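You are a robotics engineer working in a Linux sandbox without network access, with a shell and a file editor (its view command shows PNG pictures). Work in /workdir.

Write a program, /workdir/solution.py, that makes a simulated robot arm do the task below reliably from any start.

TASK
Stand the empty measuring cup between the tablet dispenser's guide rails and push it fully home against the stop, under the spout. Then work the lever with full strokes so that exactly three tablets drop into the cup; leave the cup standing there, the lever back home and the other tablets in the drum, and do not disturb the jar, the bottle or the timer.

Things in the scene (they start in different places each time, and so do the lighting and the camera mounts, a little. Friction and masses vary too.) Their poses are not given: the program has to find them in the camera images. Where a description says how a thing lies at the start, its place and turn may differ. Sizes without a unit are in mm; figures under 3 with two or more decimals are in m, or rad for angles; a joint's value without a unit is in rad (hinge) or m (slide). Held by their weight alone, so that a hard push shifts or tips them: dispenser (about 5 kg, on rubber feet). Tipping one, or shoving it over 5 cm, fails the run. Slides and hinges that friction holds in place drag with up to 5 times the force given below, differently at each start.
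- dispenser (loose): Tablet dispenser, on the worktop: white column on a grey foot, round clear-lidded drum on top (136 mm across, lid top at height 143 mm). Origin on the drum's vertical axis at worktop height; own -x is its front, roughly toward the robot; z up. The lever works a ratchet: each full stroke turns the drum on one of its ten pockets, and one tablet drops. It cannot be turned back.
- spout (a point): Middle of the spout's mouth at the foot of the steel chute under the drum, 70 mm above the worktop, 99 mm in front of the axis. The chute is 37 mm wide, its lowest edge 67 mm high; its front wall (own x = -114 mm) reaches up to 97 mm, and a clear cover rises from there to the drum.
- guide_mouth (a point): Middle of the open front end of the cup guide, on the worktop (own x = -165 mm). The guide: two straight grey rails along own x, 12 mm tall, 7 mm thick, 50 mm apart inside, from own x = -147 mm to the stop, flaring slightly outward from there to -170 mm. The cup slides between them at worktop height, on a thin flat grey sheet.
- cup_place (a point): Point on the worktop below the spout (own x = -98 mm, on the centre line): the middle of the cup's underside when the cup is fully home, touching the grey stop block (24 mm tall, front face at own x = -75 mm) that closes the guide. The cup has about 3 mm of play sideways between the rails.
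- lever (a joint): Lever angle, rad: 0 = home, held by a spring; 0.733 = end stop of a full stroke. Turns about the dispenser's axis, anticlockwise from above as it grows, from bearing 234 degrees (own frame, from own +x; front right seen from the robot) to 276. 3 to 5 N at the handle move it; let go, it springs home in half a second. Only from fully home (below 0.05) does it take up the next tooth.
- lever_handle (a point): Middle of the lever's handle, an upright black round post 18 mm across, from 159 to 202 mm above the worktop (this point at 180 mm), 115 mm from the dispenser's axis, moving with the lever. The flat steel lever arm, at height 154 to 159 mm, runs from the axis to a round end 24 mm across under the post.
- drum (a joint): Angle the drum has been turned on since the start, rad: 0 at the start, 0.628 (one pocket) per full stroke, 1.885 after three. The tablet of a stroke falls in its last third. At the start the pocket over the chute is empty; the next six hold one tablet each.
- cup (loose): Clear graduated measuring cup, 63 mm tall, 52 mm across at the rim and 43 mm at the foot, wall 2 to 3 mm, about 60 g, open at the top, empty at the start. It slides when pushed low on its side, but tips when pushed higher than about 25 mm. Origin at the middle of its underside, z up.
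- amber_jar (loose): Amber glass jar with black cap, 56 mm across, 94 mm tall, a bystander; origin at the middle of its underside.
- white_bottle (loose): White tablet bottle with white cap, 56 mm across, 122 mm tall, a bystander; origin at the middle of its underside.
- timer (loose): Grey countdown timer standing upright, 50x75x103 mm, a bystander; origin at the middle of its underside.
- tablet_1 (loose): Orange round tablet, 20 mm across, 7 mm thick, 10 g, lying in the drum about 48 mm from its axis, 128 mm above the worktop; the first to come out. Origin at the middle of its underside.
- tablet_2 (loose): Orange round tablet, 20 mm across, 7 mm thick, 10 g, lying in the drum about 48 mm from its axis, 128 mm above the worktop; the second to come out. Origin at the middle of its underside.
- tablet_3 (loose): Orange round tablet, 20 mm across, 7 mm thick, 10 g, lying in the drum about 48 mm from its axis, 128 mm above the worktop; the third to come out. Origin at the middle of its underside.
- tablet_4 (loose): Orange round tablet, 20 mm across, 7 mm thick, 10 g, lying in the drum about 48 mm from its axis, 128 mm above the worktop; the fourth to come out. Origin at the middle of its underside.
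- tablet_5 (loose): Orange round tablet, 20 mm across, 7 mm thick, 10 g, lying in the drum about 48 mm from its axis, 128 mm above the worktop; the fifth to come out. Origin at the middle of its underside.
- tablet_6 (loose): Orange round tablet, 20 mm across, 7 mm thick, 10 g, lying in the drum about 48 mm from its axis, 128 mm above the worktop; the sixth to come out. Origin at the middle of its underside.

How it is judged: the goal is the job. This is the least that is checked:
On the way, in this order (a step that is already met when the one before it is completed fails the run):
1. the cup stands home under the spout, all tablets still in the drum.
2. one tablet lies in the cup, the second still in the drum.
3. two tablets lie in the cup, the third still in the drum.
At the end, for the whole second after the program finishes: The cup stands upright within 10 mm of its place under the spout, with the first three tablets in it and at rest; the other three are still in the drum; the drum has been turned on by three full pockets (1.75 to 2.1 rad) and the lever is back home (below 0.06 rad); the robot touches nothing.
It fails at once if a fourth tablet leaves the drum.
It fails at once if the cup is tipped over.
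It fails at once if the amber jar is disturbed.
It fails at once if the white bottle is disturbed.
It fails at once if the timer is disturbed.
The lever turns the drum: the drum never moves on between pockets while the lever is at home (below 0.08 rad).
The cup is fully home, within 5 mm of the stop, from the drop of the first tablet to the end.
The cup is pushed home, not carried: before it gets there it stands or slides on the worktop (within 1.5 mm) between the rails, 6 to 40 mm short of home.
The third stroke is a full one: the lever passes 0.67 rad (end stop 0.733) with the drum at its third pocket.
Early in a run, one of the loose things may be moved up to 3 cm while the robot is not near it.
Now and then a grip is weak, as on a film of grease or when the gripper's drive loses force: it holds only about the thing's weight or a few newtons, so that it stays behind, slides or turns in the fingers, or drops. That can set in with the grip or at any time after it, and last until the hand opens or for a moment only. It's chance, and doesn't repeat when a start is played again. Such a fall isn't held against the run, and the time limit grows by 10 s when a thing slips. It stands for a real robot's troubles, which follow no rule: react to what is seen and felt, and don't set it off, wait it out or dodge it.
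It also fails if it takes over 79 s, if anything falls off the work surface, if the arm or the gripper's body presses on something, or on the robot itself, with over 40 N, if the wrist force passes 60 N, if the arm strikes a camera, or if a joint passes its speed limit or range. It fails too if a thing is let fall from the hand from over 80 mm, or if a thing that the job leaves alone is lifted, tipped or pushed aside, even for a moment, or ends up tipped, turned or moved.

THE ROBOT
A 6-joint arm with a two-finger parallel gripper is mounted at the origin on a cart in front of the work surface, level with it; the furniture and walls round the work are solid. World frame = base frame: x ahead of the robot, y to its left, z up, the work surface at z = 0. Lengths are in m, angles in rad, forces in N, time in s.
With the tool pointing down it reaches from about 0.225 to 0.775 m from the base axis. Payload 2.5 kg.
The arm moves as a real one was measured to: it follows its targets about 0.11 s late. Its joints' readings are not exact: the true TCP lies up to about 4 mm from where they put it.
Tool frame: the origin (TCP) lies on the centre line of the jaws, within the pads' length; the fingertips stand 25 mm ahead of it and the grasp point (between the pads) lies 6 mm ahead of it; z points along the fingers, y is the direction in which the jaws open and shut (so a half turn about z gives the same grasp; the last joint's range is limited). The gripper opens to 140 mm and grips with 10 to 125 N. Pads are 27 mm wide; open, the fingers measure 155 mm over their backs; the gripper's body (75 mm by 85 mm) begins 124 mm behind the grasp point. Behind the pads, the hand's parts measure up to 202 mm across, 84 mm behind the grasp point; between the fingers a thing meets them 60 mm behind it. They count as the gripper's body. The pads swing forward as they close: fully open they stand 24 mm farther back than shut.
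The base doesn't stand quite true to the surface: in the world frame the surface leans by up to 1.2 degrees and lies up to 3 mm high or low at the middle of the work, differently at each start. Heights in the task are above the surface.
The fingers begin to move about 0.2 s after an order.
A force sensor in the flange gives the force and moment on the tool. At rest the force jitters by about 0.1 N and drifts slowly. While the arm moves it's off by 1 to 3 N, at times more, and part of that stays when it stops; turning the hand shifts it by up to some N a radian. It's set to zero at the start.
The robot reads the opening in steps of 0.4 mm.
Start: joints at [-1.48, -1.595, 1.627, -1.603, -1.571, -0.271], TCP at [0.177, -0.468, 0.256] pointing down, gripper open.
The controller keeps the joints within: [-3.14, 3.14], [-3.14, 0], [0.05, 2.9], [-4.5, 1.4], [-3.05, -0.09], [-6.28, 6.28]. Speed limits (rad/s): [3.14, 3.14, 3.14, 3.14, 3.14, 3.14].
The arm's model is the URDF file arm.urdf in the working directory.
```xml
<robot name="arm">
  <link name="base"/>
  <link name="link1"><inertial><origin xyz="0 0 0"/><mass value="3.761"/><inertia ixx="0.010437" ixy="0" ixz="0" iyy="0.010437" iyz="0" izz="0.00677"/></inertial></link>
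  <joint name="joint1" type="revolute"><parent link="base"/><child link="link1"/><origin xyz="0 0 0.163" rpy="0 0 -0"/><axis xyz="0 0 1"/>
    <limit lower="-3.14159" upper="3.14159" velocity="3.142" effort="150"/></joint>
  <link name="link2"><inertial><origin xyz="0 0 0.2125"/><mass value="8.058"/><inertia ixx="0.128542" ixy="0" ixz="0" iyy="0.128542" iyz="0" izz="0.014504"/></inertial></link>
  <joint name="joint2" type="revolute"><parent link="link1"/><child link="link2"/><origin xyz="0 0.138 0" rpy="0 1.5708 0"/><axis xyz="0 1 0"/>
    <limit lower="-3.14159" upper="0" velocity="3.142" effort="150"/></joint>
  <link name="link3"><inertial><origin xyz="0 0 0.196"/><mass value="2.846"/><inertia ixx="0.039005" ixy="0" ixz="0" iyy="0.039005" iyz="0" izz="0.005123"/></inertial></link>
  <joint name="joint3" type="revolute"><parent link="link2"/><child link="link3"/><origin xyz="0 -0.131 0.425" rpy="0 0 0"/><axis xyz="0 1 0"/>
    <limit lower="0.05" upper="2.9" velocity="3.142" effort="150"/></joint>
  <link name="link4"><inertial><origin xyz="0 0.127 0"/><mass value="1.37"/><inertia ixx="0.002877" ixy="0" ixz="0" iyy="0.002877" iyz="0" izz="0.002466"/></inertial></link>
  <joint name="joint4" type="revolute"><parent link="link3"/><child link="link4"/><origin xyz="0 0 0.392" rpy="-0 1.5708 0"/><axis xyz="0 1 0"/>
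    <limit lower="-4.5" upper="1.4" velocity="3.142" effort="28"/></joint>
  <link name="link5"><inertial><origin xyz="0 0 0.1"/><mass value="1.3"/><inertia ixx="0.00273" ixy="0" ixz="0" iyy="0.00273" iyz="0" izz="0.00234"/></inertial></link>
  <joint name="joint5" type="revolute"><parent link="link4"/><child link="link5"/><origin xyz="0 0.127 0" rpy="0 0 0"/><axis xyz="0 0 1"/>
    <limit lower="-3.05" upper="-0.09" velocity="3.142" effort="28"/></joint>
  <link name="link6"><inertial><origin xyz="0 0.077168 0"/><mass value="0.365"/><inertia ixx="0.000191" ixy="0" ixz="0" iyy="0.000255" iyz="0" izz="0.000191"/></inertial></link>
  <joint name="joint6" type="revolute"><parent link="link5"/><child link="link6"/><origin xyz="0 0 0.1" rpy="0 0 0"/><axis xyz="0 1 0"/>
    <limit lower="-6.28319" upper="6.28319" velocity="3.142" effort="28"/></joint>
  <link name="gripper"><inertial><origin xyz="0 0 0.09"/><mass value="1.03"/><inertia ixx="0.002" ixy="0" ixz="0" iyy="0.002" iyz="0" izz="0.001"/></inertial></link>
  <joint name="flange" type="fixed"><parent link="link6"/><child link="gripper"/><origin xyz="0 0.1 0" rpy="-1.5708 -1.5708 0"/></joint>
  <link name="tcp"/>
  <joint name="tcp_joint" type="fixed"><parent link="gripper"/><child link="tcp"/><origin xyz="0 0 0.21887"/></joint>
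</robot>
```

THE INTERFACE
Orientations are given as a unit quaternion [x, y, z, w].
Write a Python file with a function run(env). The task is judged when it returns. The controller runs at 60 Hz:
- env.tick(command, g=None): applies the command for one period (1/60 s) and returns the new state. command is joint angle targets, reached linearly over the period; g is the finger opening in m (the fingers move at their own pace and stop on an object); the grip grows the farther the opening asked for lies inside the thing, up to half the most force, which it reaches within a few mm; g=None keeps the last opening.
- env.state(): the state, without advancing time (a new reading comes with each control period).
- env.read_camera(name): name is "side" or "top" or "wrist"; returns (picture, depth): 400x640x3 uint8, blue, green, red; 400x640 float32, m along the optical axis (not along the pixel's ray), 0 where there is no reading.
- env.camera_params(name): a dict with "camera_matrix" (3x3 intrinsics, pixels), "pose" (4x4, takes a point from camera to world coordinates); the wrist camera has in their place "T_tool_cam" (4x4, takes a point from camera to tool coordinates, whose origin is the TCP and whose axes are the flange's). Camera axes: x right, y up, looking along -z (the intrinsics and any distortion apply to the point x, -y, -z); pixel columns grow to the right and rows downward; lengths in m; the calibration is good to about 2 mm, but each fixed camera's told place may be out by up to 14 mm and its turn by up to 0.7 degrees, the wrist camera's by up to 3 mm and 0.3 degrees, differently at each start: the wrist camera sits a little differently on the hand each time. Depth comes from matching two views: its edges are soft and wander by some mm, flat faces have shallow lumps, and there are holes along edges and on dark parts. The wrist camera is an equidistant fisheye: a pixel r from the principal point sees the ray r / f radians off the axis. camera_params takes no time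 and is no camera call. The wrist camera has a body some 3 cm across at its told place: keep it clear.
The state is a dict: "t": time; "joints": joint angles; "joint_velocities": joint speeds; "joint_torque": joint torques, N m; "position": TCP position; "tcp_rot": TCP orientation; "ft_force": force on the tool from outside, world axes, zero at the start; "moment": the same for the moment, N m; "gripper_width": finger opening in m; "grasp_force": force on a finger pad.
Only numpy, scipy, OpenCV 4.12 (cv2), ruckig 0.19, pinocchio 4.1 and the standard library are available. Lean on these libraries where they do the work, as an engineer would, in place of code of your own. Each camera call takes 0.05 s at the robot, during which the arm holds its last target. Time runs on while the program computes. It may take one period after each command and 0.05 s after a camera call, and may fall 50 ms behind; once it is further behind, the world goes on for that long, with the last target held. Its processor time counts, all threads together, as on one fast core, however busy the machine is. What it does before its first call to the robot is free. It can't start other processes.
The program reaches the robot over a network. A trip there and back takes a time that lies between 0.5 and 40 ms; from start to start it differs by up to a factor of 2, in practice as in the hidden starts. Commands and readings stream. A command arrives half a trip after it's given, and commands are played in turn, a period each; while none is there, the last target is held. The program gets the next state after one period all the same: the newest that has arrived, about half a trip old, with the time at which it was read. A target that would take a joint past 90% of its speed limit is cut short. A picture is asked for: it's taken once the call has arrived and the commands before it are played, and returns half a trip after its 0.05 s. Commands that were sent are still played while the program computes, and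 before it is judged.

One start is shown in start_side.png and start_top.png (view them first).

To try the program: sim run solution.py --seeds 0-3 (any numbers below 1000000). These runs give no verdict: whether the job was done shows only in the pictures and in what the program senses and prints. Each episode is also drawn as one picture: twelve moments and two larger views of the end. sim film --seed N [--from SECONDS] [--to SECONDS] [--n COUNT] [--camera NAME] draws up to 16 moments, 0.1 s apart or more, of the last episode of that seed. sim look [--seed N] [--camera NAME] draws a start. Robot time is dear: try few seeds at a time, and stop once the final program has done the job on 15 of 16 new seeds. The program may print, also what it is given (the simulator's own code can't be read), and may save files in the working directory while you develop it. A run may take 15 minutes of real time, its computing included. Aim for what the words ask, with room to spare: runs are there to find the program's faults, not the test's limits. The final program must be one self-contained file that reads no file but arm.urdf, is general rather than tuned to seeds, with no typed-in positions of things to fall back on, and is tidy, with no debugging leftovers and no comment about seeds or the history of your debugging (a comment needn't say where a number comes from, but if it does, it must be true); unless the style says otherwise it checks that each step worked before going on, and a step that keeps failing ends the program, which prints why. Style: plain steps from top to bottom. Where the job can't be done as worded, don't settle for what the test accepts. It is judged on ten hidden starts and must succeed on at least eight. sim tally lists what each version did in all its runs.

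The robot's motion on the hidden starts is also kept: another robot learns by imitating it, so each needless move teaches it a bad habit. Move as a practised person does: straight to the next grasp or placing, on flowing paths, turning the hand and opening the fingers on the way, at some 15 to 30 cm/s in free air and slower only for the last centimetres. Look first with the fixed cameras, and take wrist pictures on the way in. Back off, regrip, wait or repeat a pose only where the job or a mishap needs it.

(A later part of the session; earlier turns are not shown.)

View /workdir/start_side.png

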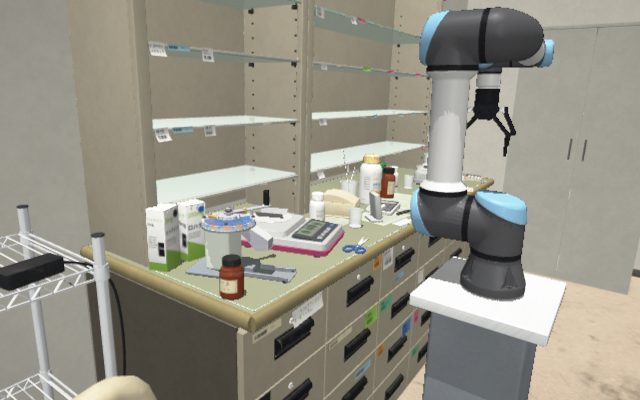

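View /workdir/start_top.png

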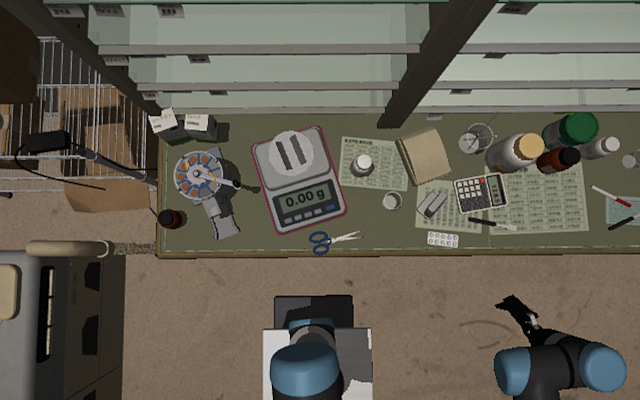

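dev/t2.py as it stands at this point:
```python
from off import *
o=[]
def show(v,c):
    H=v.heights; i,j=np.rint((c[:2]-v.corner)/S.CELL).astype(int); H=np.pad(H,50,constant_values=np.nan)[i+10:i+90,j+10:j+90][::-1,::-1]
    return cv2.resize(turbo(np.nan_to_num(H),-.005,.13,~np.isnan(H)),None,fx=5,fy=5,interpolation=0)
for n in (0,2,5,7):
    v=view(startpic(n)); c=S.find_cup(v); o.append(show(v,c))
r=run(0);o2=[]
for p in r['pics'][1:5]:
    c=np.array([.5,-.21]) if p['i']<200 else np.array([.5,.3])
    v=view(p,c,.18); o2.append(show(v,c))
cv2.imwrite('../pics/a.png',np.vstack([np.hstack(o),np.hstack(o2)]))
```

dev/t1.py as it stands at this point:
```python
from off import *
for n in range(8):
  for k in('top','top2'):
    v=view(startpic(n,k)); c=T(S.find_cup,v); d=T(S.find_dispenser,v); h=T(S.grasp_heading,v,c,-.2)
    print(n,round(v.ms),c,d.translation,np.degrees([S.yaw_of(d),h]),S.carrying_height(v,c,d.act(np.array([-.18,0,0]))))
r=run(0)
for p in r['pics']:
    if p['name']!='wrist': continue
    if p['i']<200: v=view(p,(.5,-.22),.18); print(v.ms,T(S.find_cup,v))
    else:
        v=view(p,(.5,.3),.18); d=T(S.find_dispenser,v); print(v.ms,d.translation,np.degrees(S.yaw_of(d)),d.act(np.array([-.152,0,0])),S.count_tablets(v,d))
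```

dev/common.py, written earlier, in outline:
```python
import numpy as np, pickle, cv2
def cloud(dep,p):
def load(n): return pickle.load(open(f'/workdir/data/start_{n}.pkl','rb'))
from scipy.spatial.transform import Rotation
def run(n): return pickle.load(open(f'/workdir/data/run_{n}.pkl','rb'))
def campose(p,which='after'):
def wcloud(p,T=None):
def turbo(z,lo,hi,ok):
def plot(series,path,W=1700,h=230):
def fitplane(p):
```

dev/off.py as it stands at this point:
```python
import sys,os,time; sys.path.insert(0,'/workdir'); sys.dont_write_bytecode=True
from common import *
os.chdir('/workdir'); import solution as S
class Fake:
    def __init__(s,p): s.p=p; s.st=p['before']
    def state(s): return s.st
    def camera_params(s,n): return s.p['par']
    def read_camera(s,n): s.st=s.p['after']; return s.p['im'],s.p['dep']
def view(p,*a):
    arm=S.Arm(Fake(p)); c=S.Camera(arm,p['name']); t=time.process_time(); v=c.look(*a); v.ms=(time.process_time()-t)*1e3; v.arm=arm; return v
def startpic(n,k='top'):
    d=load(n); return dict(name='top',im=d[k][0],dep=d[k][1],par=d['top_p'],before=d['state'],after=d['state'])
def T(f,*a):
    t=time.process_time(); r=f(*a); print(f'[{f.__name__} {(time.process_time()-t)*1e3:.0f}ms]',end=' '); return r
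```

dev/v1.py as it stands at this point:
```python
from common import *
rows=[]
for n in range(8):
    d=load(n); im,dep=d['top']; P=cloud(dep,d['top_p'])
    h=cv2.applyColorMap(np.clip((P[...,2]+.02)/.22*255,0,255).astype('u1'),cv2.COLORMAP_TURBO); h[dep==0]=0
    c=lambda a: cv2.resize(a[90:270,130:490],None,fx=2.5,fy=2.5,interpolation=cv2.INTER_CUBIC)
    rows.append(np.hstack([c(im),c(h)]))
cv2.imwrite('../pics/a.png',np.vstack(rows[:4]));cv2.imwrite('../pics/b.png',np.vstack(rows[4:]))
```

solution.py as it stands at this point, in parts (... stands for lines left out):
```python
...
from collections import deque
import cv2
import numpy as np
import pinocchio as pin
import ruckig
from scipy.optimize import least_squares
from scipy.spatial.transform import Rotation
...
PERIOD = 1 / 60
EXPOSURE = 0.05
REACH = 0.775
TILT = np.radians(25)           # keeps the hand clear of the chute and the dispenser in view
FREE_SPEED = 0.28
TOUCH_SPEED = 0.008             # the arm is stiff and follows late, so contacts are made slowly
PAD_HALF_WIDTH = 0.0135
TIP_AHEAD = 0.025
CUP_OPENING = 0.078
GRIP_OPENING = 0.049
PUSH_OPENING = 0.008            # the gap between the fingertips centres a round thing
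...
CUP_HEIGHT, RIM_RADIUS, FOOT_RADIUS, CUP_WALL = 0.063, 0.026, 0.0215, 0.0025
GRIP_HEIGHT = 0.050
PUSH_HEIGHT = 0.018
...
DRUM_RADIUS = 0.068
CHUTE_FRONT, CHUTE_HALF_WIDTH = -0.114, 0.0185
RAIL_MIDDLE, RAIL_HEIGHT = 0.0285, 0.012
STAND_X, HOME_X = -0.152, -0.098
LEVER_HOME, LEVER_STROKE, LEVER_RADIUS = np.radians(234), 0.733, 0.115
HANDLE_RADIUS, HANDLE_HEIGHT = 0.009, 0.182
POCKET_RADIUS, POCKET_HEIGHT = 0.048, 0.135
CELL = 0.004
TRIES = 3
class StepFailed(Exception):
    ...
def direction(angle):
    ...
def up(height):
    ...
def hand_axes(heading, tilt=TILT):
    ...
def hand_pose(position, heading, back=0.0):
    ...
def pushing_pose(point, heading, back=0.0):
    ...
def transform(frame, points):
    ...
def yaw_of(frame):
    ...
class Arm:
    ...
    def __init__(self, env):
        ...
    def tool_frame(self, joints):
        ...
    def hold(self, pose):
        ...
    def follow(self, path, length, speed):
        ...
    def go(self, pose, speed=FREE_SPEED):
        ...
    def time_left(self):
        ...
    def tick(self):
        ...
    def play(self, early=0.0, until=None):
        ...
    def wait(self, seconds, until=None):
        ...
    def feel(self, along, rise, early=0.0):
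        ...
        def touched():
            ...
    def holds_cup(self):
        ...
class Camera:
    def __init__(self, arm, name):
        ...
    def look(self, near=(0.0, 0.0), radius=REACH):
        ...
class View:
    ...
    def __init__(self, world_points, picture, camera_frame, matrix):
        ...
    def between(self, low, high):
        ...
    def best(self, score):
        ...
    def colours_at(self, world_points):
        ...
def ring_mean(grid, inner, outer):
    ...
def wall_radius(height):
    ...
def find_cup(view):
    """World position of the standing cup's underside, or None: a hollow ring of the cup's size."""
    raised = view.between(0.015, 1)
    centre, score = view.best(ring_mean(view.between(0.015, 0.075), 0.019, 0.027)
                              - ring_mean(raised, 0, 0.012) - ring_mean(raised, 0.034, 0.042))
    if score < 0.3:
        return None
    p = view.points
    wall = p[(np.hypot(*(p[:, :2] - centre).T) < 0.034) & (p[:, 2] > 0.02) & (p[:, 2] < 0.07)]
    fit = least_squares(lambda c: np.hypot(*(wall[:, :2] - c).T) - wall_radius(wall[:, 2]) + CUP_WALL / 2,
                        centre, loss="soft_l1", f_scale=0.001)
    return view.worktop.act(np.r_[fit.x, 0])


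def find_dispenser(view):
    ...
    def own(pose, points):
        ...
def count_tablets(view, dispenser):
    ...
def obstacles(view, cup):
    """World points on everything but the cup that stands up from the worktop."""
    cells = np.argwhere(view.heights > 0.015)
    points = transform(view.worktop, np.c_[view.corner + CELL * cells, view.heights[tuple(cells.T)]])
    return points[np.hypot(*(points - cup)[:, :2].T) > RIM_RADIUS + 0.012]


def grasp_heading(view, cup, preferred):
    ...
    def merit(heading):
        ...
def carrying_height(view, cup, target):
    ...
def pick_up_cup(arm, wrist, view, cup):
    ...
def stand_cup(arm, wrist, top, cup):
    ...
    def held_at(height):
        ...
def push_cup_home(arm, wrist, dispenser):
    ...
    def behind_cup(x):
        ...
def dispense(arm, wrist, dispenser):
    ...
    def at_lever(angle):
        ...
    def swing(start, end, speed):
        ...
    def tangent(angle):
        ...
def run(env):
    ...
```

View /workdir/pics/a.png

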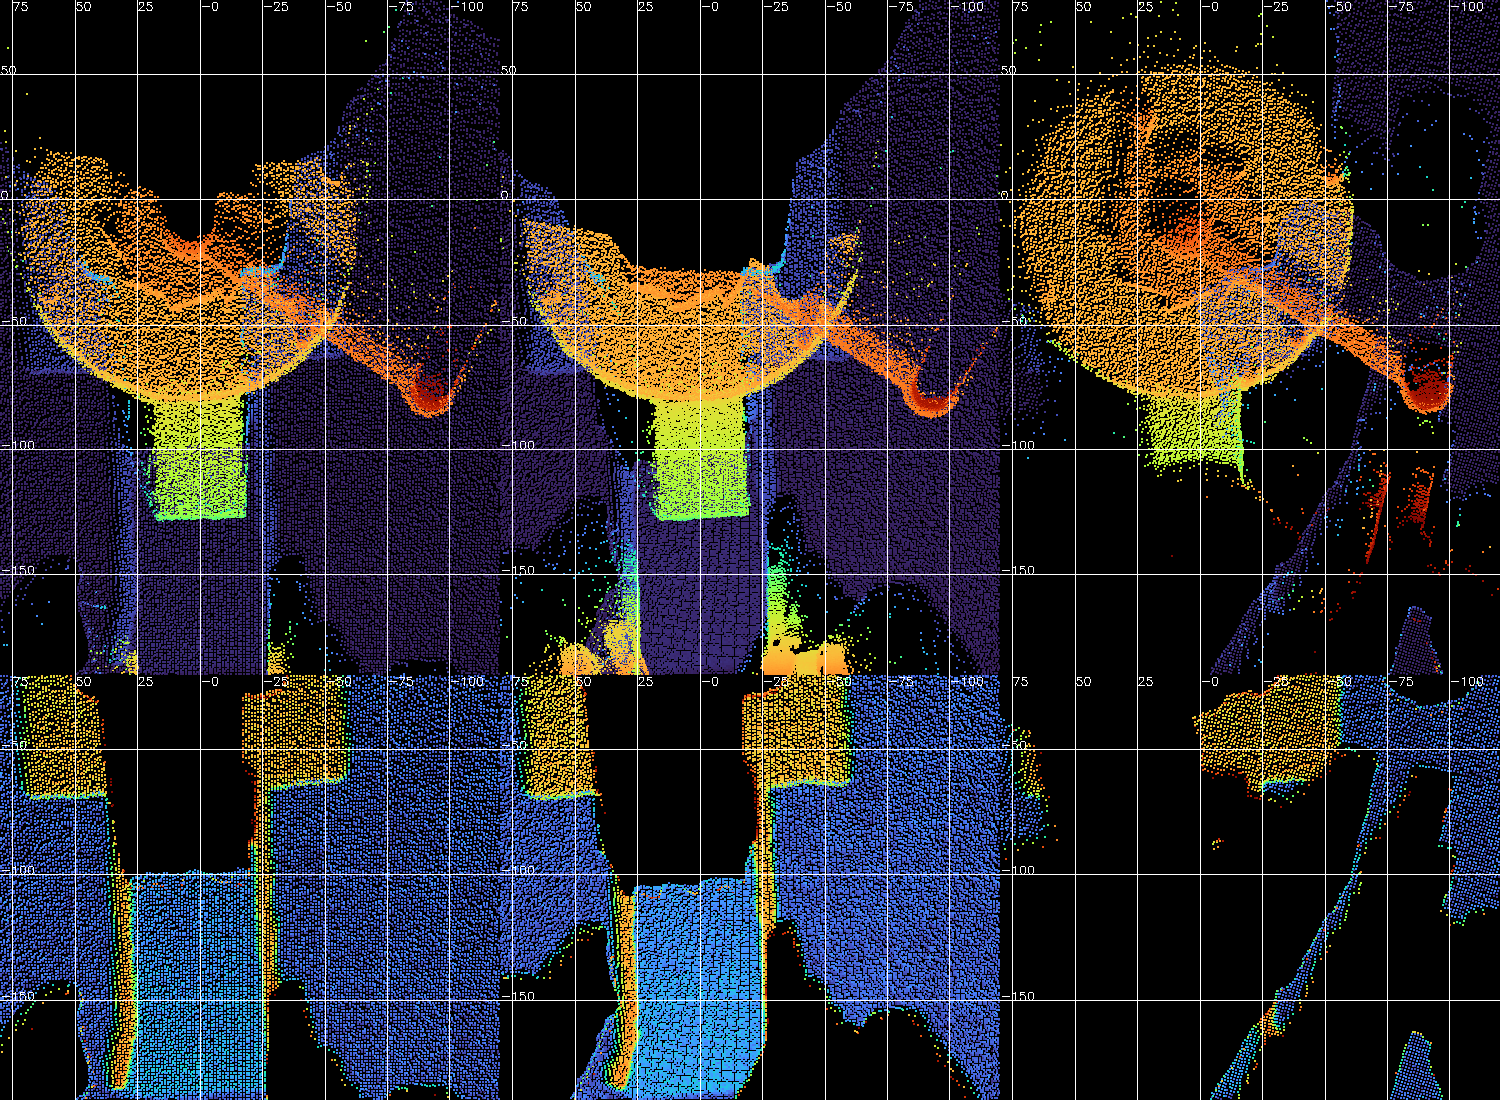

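```bash
cd /workdir/dev; sed -i "s#'../pics#'/workdir/pics#" t2.py; python3 t2.py
```

View /workdir/pics/a.png

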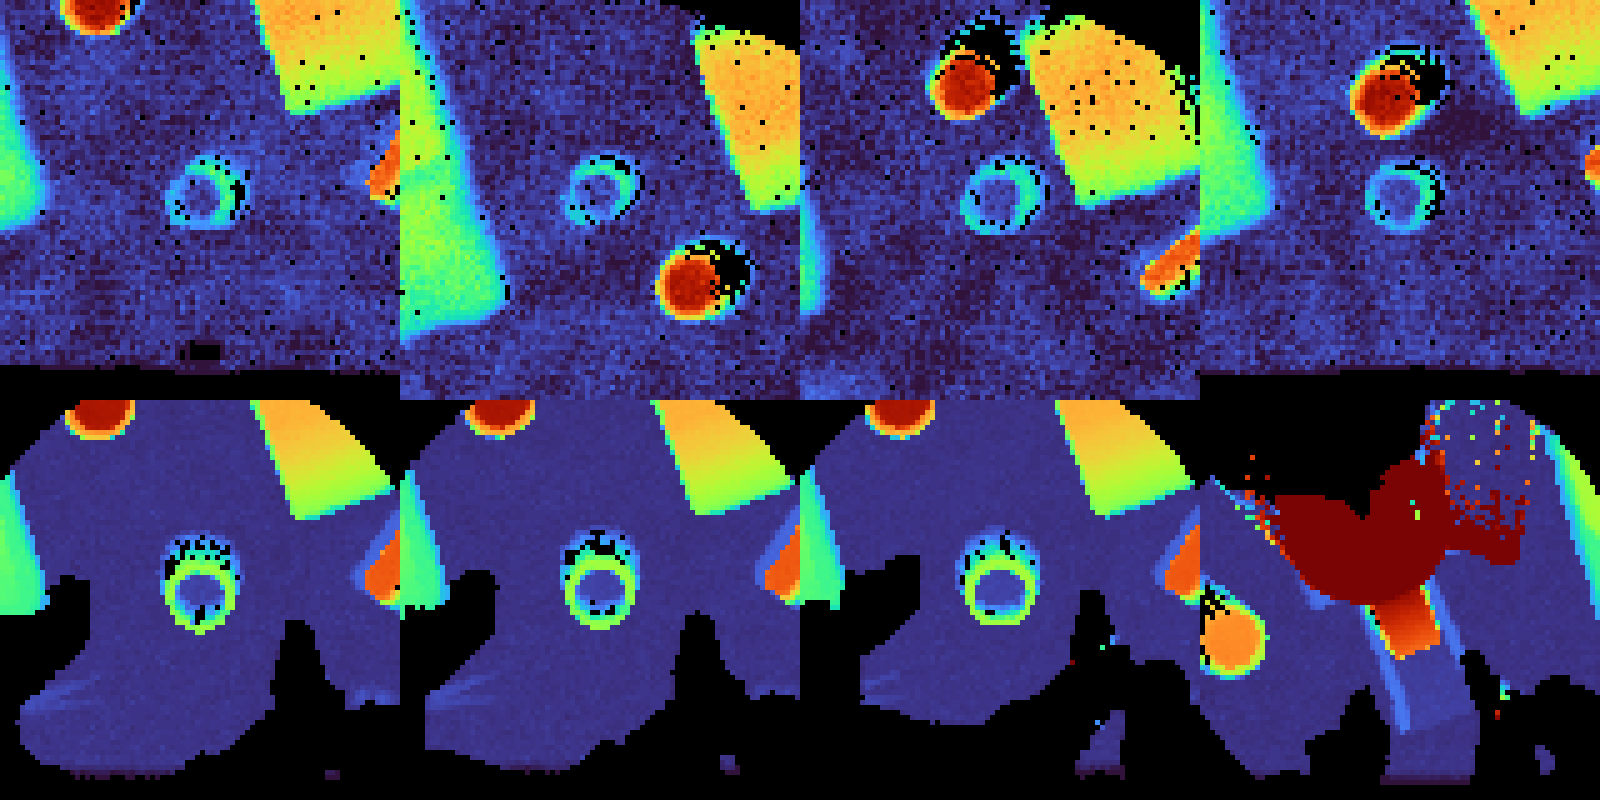

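```bash
cd /workdir; python3 - <<'E'
s=open('solution.py').read()
s=s.replace("""    cells = np.argwhere(view.heights > 0.015)
""","""    raised = view.between(0.02, 1)
    cells = np.argwhere(raised * cv2.blur(raised, (3, 3)) > 0.6)      # drops stray points along edges
""").replace("> RIM_RADIUS + 0.012]","> RIM_RADIUS + 0.016]").replace("""centre, loss="soft_l1", f_scale=0.001)""","""centre, loss="cauchy", f_scale=0.002)""")
open('solution.py','w').write(s)
E
cat > dev/go.sh <<'E'
#!/bin/bash
cd /workdir; cat solution.py dev/rec.py > dev/try.py; sim run dev/try.py --seeds $1
E
chmod +x dev/go.sh; cd dev; python3 t1.py 2>&1 | sed 's/\[[a-z_]* [0-9]*ms\]//g' | head -22; ./go.sh 0
```

```text
   0 19 [ 0.5059 -0.2163  0.0041] [0.585  0.3295 0.0097] [ 23.449 -10.   ] 0.09226432357015285
   0 17 [ 0.5051 -0.2166  0.0042] [0.5863 0.3251 0.0099] [ 21.3555 -10.    ] 0.09293422442624641
   1 17 [ 0.4545 -0.1301 -0.0019] [ 0.546   0.3541 -0.    ] [22.7512 25.    ] 0.08307974588407041
   1 20 [ 0.4561 -0.1303 -0.0018] [ 0.5451  0.3559 -0.0001] [23.6799 30.    ] 0.08218506207742093
   2 15 [ 0.5889 -0.1654  0.0062] [0.5801 0.3176 0.014 ] [ 16.5861 -65.    ] 0.10039922031115764
   2 16 [ 0.5884 -0.1628  0.0063] [0.5808 0.3156 0.014 ] [ 15.7507 -60.    ] 0.09908665054093183
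   3 14 [ 0.5261 -0.2422  0.0002] [ 0.5617  0.2893 -0.0008] [26.2803 15.    ] 0.08751726261035114
   3 26 [ 0.5271 -0.2396  0.0003] [ 0.5622  0.2899 -0.0008] [25.598 10.   ] 0.08480032442601797
   4 17 [ 0.4691 -0.1768 -0.0089] [ 0.5623  0.345  -0.0118] [ 23.2481 -10.    ] 0.07511813385451135
   4 17 [ 0.4682 -0.1767 -0.009 ] [ 0.5626  0.3463 -0.0116] [ 24.0534 -10.    ] 0.07364366173461606
   5 15 [ 0.5698 -0.2292 -0.0119] [ 0.6019  0.3191 -0.0034] [ 16.7735 -45.    ] 0.08208037994954234
   5 15 [ 0.5694 -0.2297 -0.0117] [ 0.61    0.3174 -0.0033] [ 13.9738 -50.    ] 0.0853042599998009
   6 16 [ 0.5079 -0.1919  0.0049] [0.5846 0.2943 0.0021] [ 13.9097 -10.    ] 0.09200013842172139
   6 18 [ 0.5078 -0.1916  0.0046] [0.5852 0.292  0.002 ] [ 11.3652 -10.    ] 0.09034041219165206
   7 29 [ 0.5077 -0.1978 -0.0041] [0.5721 0.2988 0.0048] [  9.7204 -10.    ] 0.08168241246526724
   7 23 [ 0.5083 -0.199  -0.0039] [0.5728 0.2994 0.0051] [  9.5678 -10.    ] 0.0830907675774944
 24.44844200000018 [ 0.5009 -0.2117  0.0009]
 21.56813599999996 [ 0.5008 -0.212   0.0005]
 26.445153000000055 [ 0.5006 -0.2125  0.0007]
 23.149607000000127 [0.568  0.3281 0.0058] 22.321482675517544 [0.4274 0.2704 0.0055] 3
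 30.01265700000033 [0.5682 0.3277 0.0059] 22.434634771757963 [0.4277 0.2697 0.0057] 2
 27.655281000000365 [0.5682 0.3281 0.0059] 22.342554082931343 [0.4276 0.2703 0.0055] 2
seed 0: ran (26.41 s, 0.05 s of it while the program computed)
  peaks (forces smoothed over 0.04 s; joint_speed as a share of its limit): {'wrist_N': 11.69, 'joint_speed': 0.28}
  printed:
    cup [ 0.50096757 -0.21248818  0.00115751] -0.17453292519943295 0.050181 33.38109358393922
    top [0.5865243  0.32648882 0.009797  ] 0.38533401057959654
    hover [0.41786983 0.25808072 0.27461838]
    wrist [0.56779647 0.32981934 0.00626822] 0.389641419258627
    down True [ 3.01459592e-05 -1.83082640e-05  6.74910635e-04  0.00000000e+00
      0.00000000e+00]
    home True 0.0018905327079287808
    tablets 5
    stroke True 0.7826956856348903 4
    stroke True 0.7851619517392325 3
    stroke True 0.7866817454150986 3
    record 1 t 25.0583
seed 0 drawn, picture: /workdir/pics/film_10_0.png
1 run
```

View /workdir/pics/film_10_0.png

```bash
cd /workdir/dev; cat > v7.py <<'E'
from common import *
import sys
r=run(sys.argv[1]); L=r['log']
if len(sys.argv)>2: L=[l for l in L if float(sys.argv[2])<l[2]['t']<float(sys.argv[3])]
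t=np.array([s['t'] for _,_,s in L]); p=np.array([s['position'] for _,_,s in L])
v=np.linalg.norm(p[4:]-p[:-4],axis=1)/(t[4:]-t[:-4])
plot([('F',t,[s['ft_force'] for _,_,s in L]),('M',t,[s['moment'] for _,_,s in L]),('p',t,p),('v',t[2:-2],v),('w',t,[[s['gripper_width'],g] for _,g,s in L]),('grip',t,[s['grasp_force'] for _,_,s in L])],'../pics/b.png')
ims=[]
for q in r['pics']:
    m=q['im'].copy(); cv2.putText(m,f"{q['after']['t']:.2f}",(5,25),0,.8,(0,255,255),2); ims.append(m)
while len(ims)%3: ims.append(ims[0]*0)
cv2.imwrite('../pics/a.png',np.vstack([np.hstack(ims[i:i+3]) for i in range(0,len(ims),3)]))
E
python3 v7.py 1
```

View /workdir/pics/a.png

View /workdir/pics/b.png

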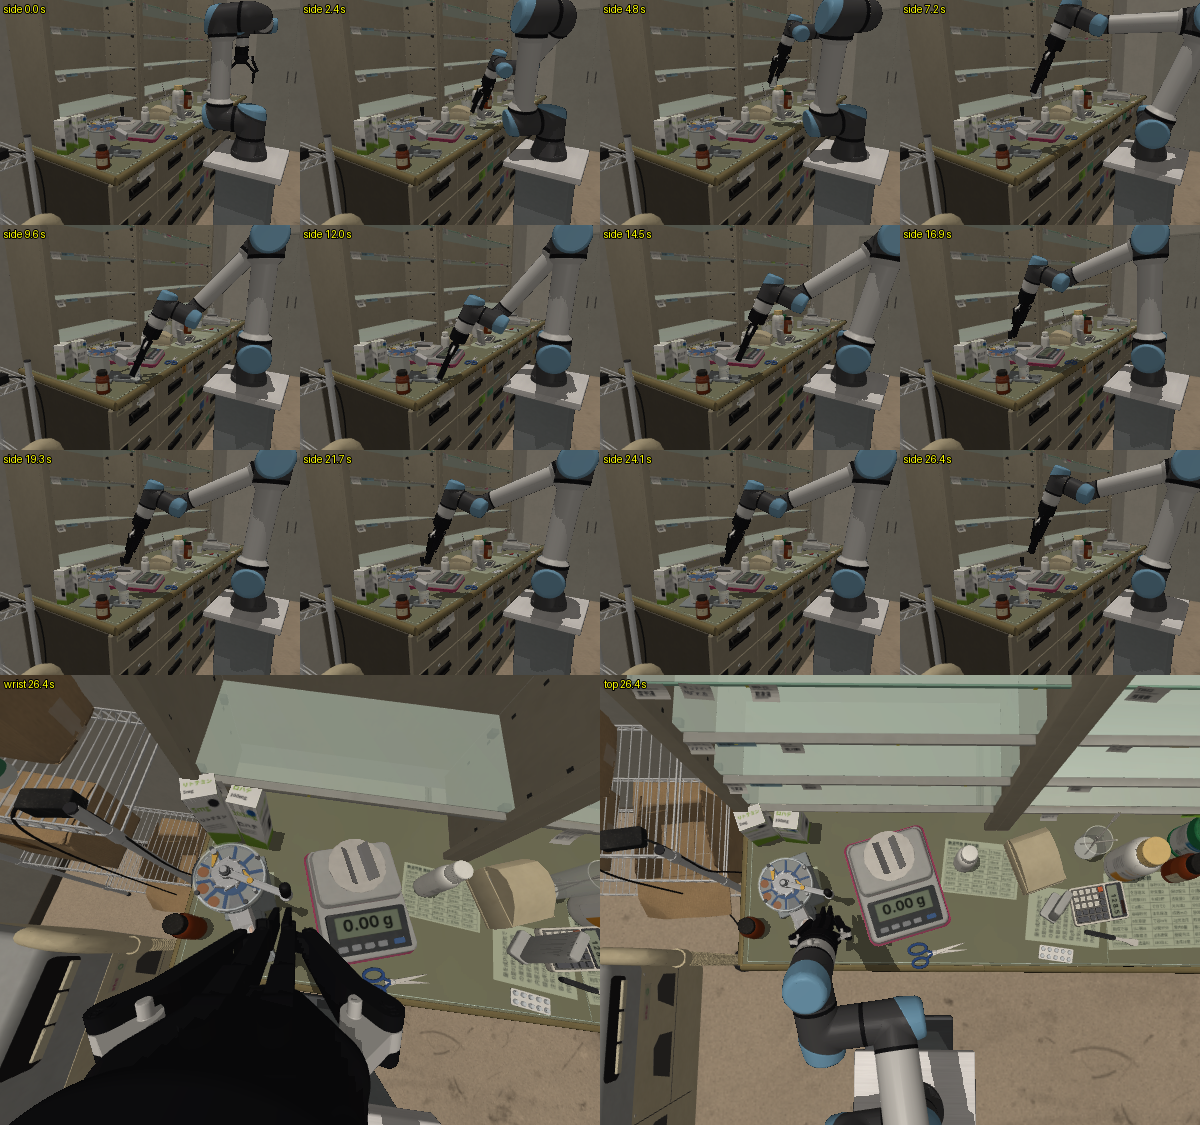

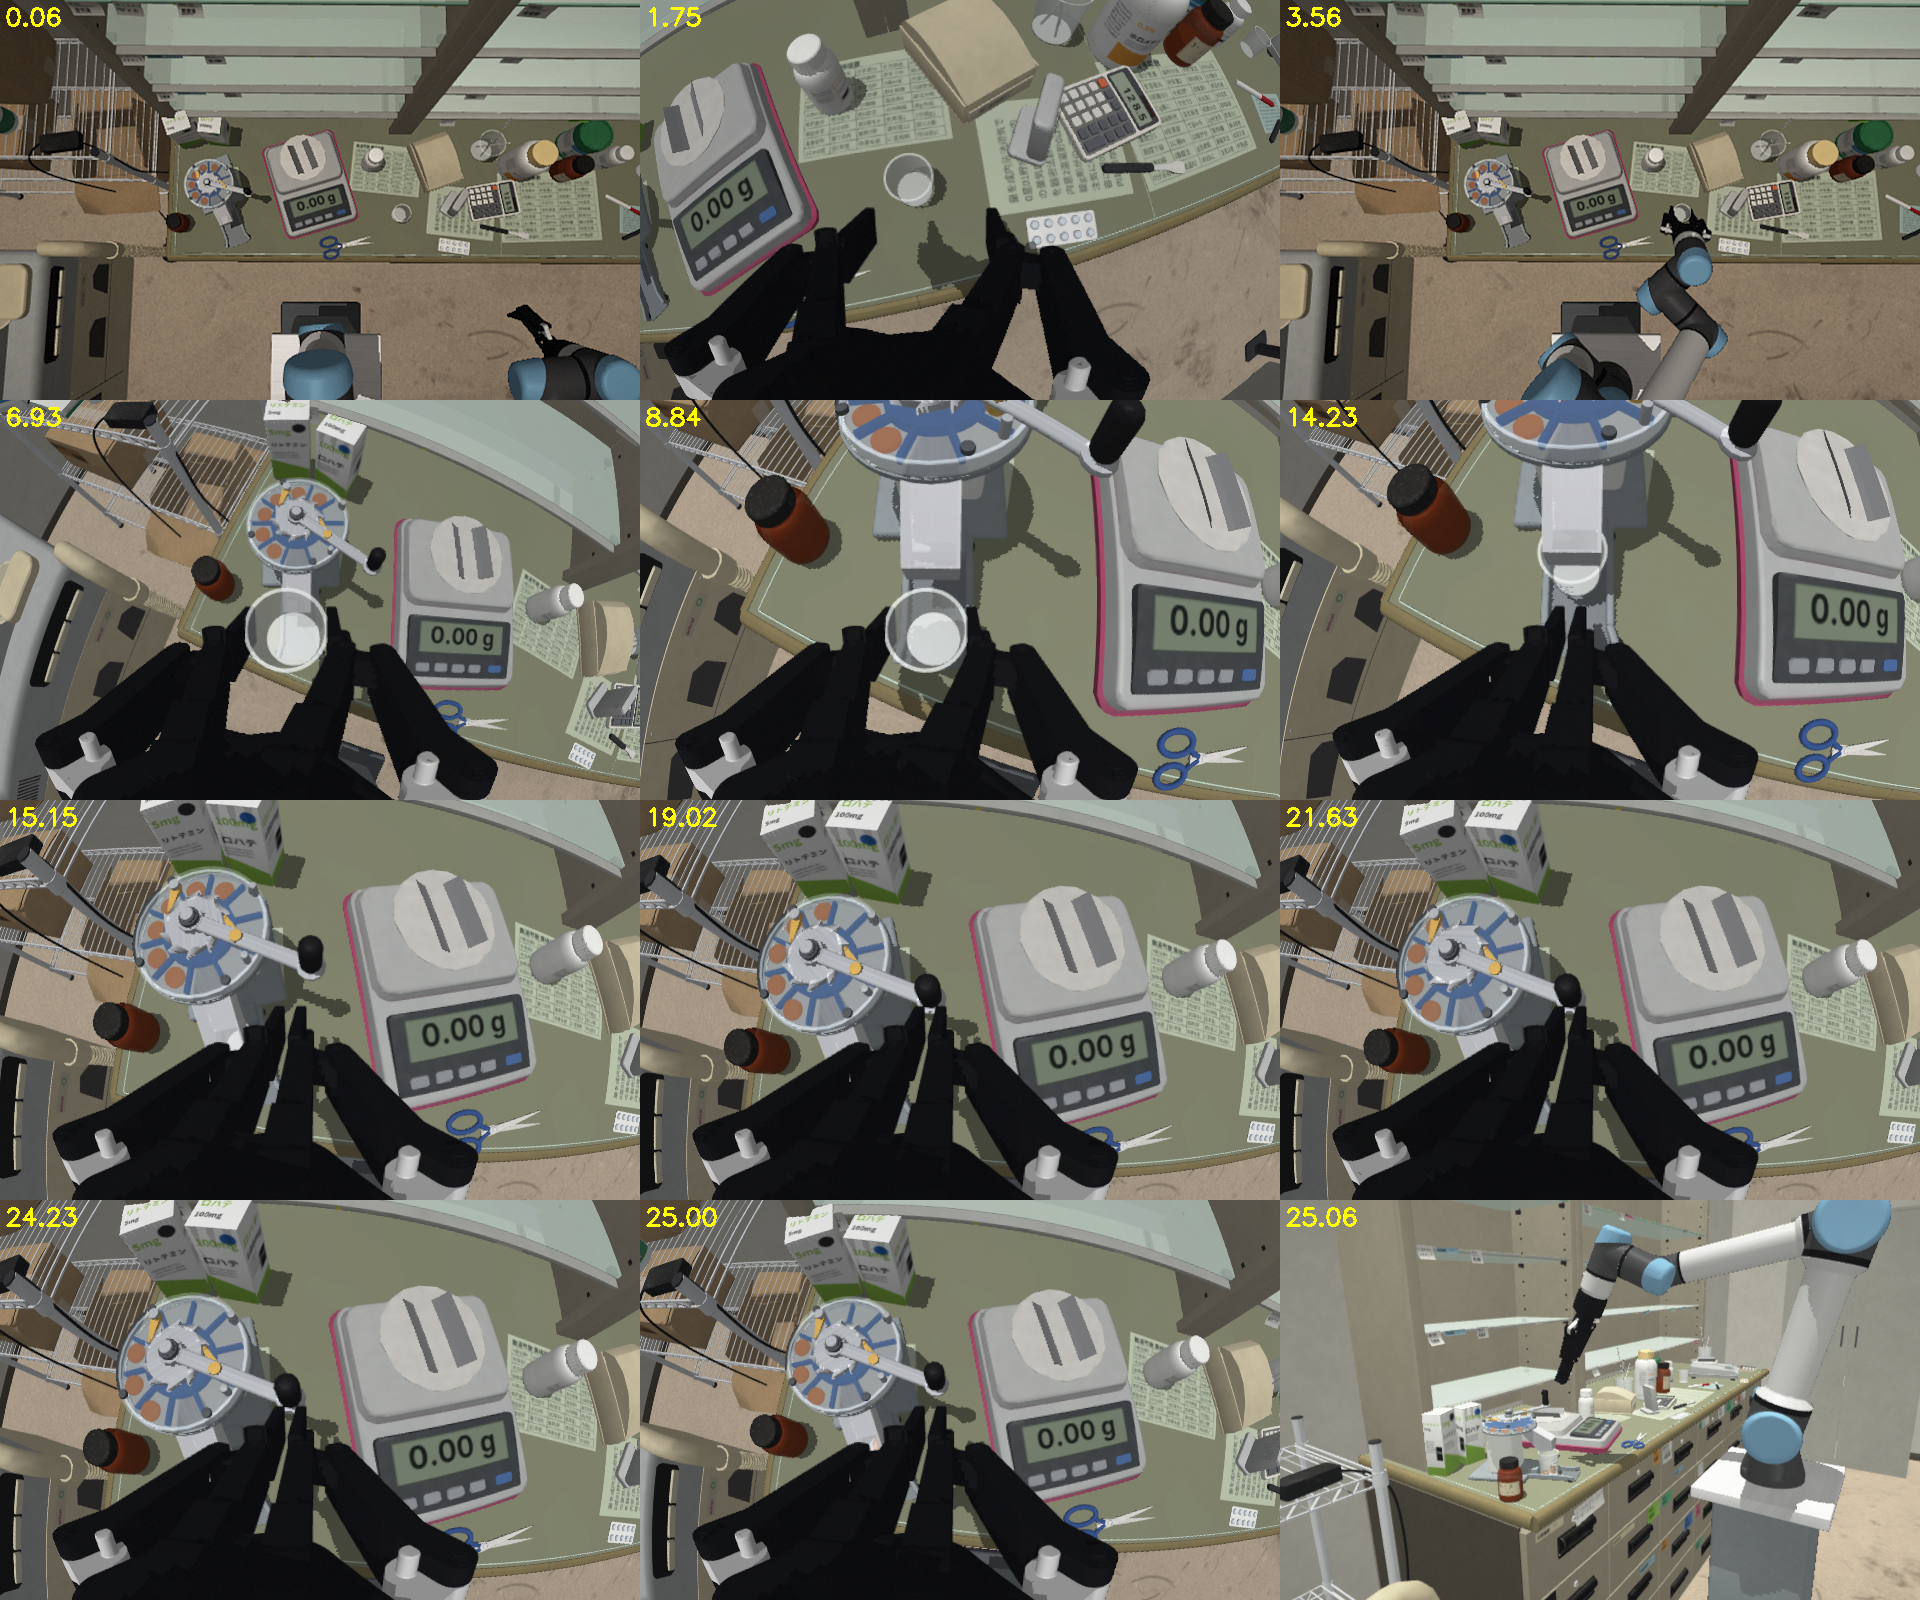

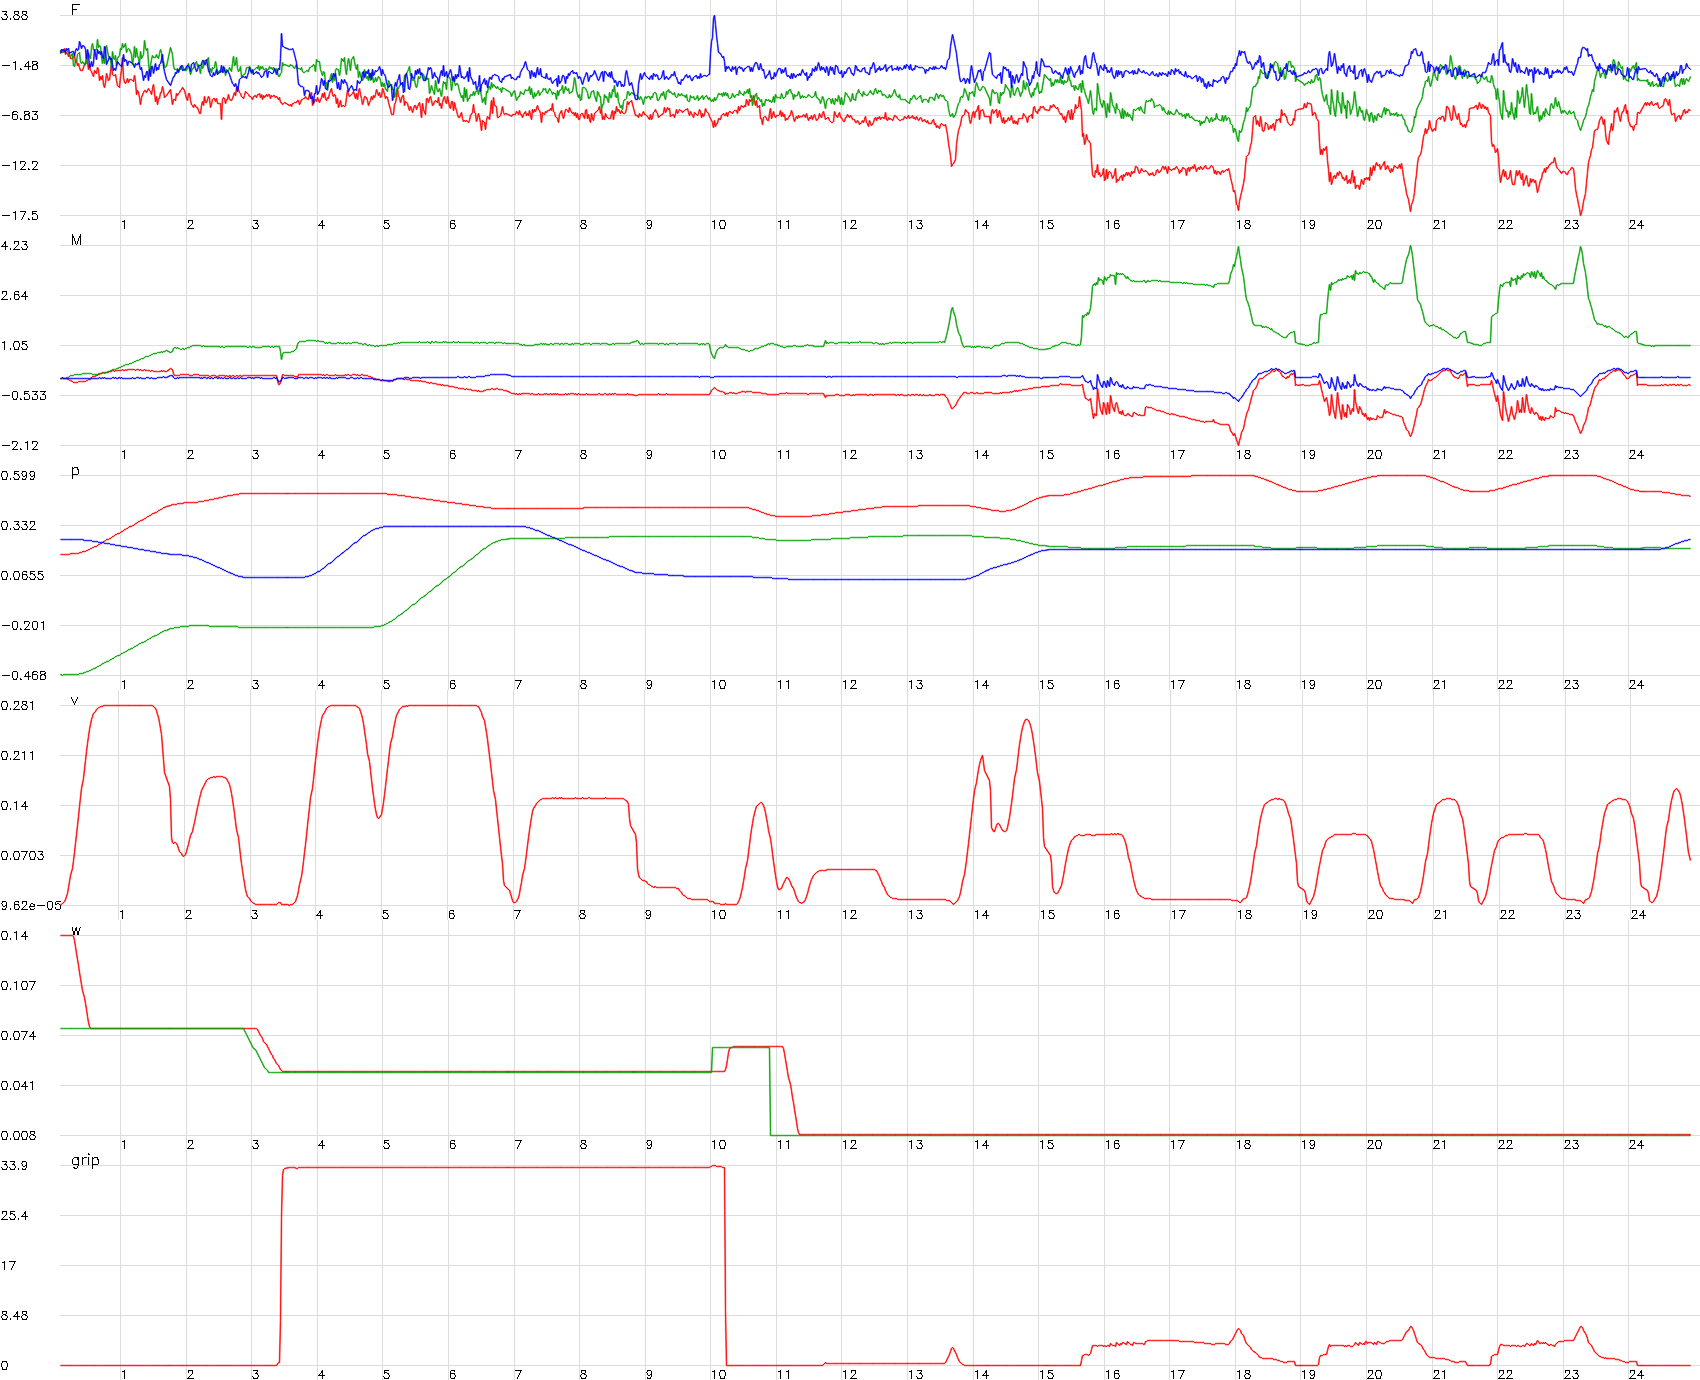

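```bash
cd /workdir/dev; cat > t3.py <<'E'
from off import *
import pinocchio as pin
r=run(1);P=r['pics']
v=view(P[3],(.5,.3),.18); d=S.find_dispenser(v)
for i in (3,4,5,6,7,8,10):
    try: e=S.find_dispenser(view(P[i],(.5,.3),.18)); print(i,e.translation,np.degrees(S.yaw_of(e)),d.actInv(e.act(np.array([-.152,0,0])))*1e3)
    except Exception as x: print(i,x)
for q,g,s in r['log']:
    if 15.55<s['t']<15.85:
        R=Rotation.from_quat(s['tcp_rot']).as_matrix(); p=d.actInv(s['position']+R@[.0135,0,.025]+.0081*S.direction(S.yaw_of(d)-np.radians(15)))
        print(round(s['t'],2),round(np.arctan2(p[1],p[0])%(2*np.pi)-S.LEVER_HOME,3),np.hypot(*p[:2]).round(4),s['moment'][1].round(2))
o=[]
for i in (6,7,8,9):
    v=view(P[i],d.translation,.2)
    g=np.mgrid[70:-70:-.35,70:-70:-.35].reshape(2,-1).T*1e-3
    rays=S.transform(v.camera_frame.inverse(),S.transform(d,np.c_[g,np.full(len(g),.135)]))*[1,-1,-1]
    px=cv2.fisheye.projectPoints(rays[None],np.zeros(3),np.zeros(3),v.matrix,np.zeros(4))[0].reshape(400,400,2).astype('f4')
    m=cv2.remap(v.picture,px,None,cv2.INTER_CUBIC)
    for k in range(1,7):
        c=.048*S.direction(np.pi-k*np.pi/5); cv2.circle(m,(int(200-c[1]/.00035),int(200-c[0]/.00035)),14,(0,255,0)); print(v.colours_at(S.transform(d,(c+S.up(.135))[None])).ravel(),end='')
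    print();o.append(m)
cv2.imwrite('/workdir/pics/a.png',np.vstack([np.hstack(o),np.hstack([cv2.resize(P[11]['im'][210:310,180:340],(800,500),interpolation=cv2.INTER_CUBIC),cv2.resize(P[9]['im'][160:260,220:380],(800,500),interpolation=cv2.INTER_CUBIC)]),
 np.hstack([cv2.resize(P[4]['im'][170:295,190:390],(800,500),interpolation=cv2.INTER_CUBIC),cv2.resize(turbo(wcloud(P[4])[...,2],0,.12,P[4]['dep']>0)[170:295,190:390],(800,500),interpolation=0)])]))
E
python3 t3.py
```

View /workdir/pics/a.png

```text
3 [0.5678 0.3295 0.0063] 22.462903482984995 [-152.    0.   -0.]
4 [0.5684 0.3273 0.006 ] 22.311070053828207 [-152.312    -1.8602   -0.1226]
5 the dispenser is not to be seen
6 [0.5697 0.329  0.0075] 22.262571133552754 [-150.5188   -0.6742    0.9452]
7 [0.5686 0.3306 0.0075] 23.132667595185033 [-150.903    -1.0048    0.9589]
8 [0.5688 0.331  0.0076] 23.1922046989179 [-150.5767   -0.8963    0.902 ]
10 [0.5691 0.3302 0.0076] 22.82596189430479 [-150.5965   -0.771     0.9682]
15.57 -0.049 0.1145 1.05
15.58 -0.035 0.1145 1.05
15.6 -0.021 0.1145 1.06
15.62 -0.006 0.1145 1.03
15.63 0.008 0.1145 1.05
15.65 0.023 0.1145 1.33
15.67 0.036 0.1145 2.0
15.68 0.05 0.1145 1.94
15.7 0.064 0.1145 1.98
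15.72 0.079 0.1145 2.02
15.73 0.094 0.1146 1.99
15.75 0.108 0.1146 2.1
15.77 0.122 0.1146 2.02
15.78 0.137 0.1146 2.2
15.8 0.151 0.1146 2.54
15.82 0.165 0.1147 2.9
15.83 0.179 0.1148 2.97
[ 11 116 158][ 11 117 157][ 12 118 156][ 19 141 201][ 11 117 157][ 11 117 157]
[ 11 110 153][ 11 117 155][ 11 115 153][ 20 145 210][ 11  85 153][ 94  11 159]
[ 12 108 149][ 11 115 153][ 11 115 153][ 20 145 209][ 94  11 159][ 94  11 159]
[ 11 108 149][ 11 114 152][ 11 114 152][ 20 145 209][ 95  10 158][ 94  11 158]
```

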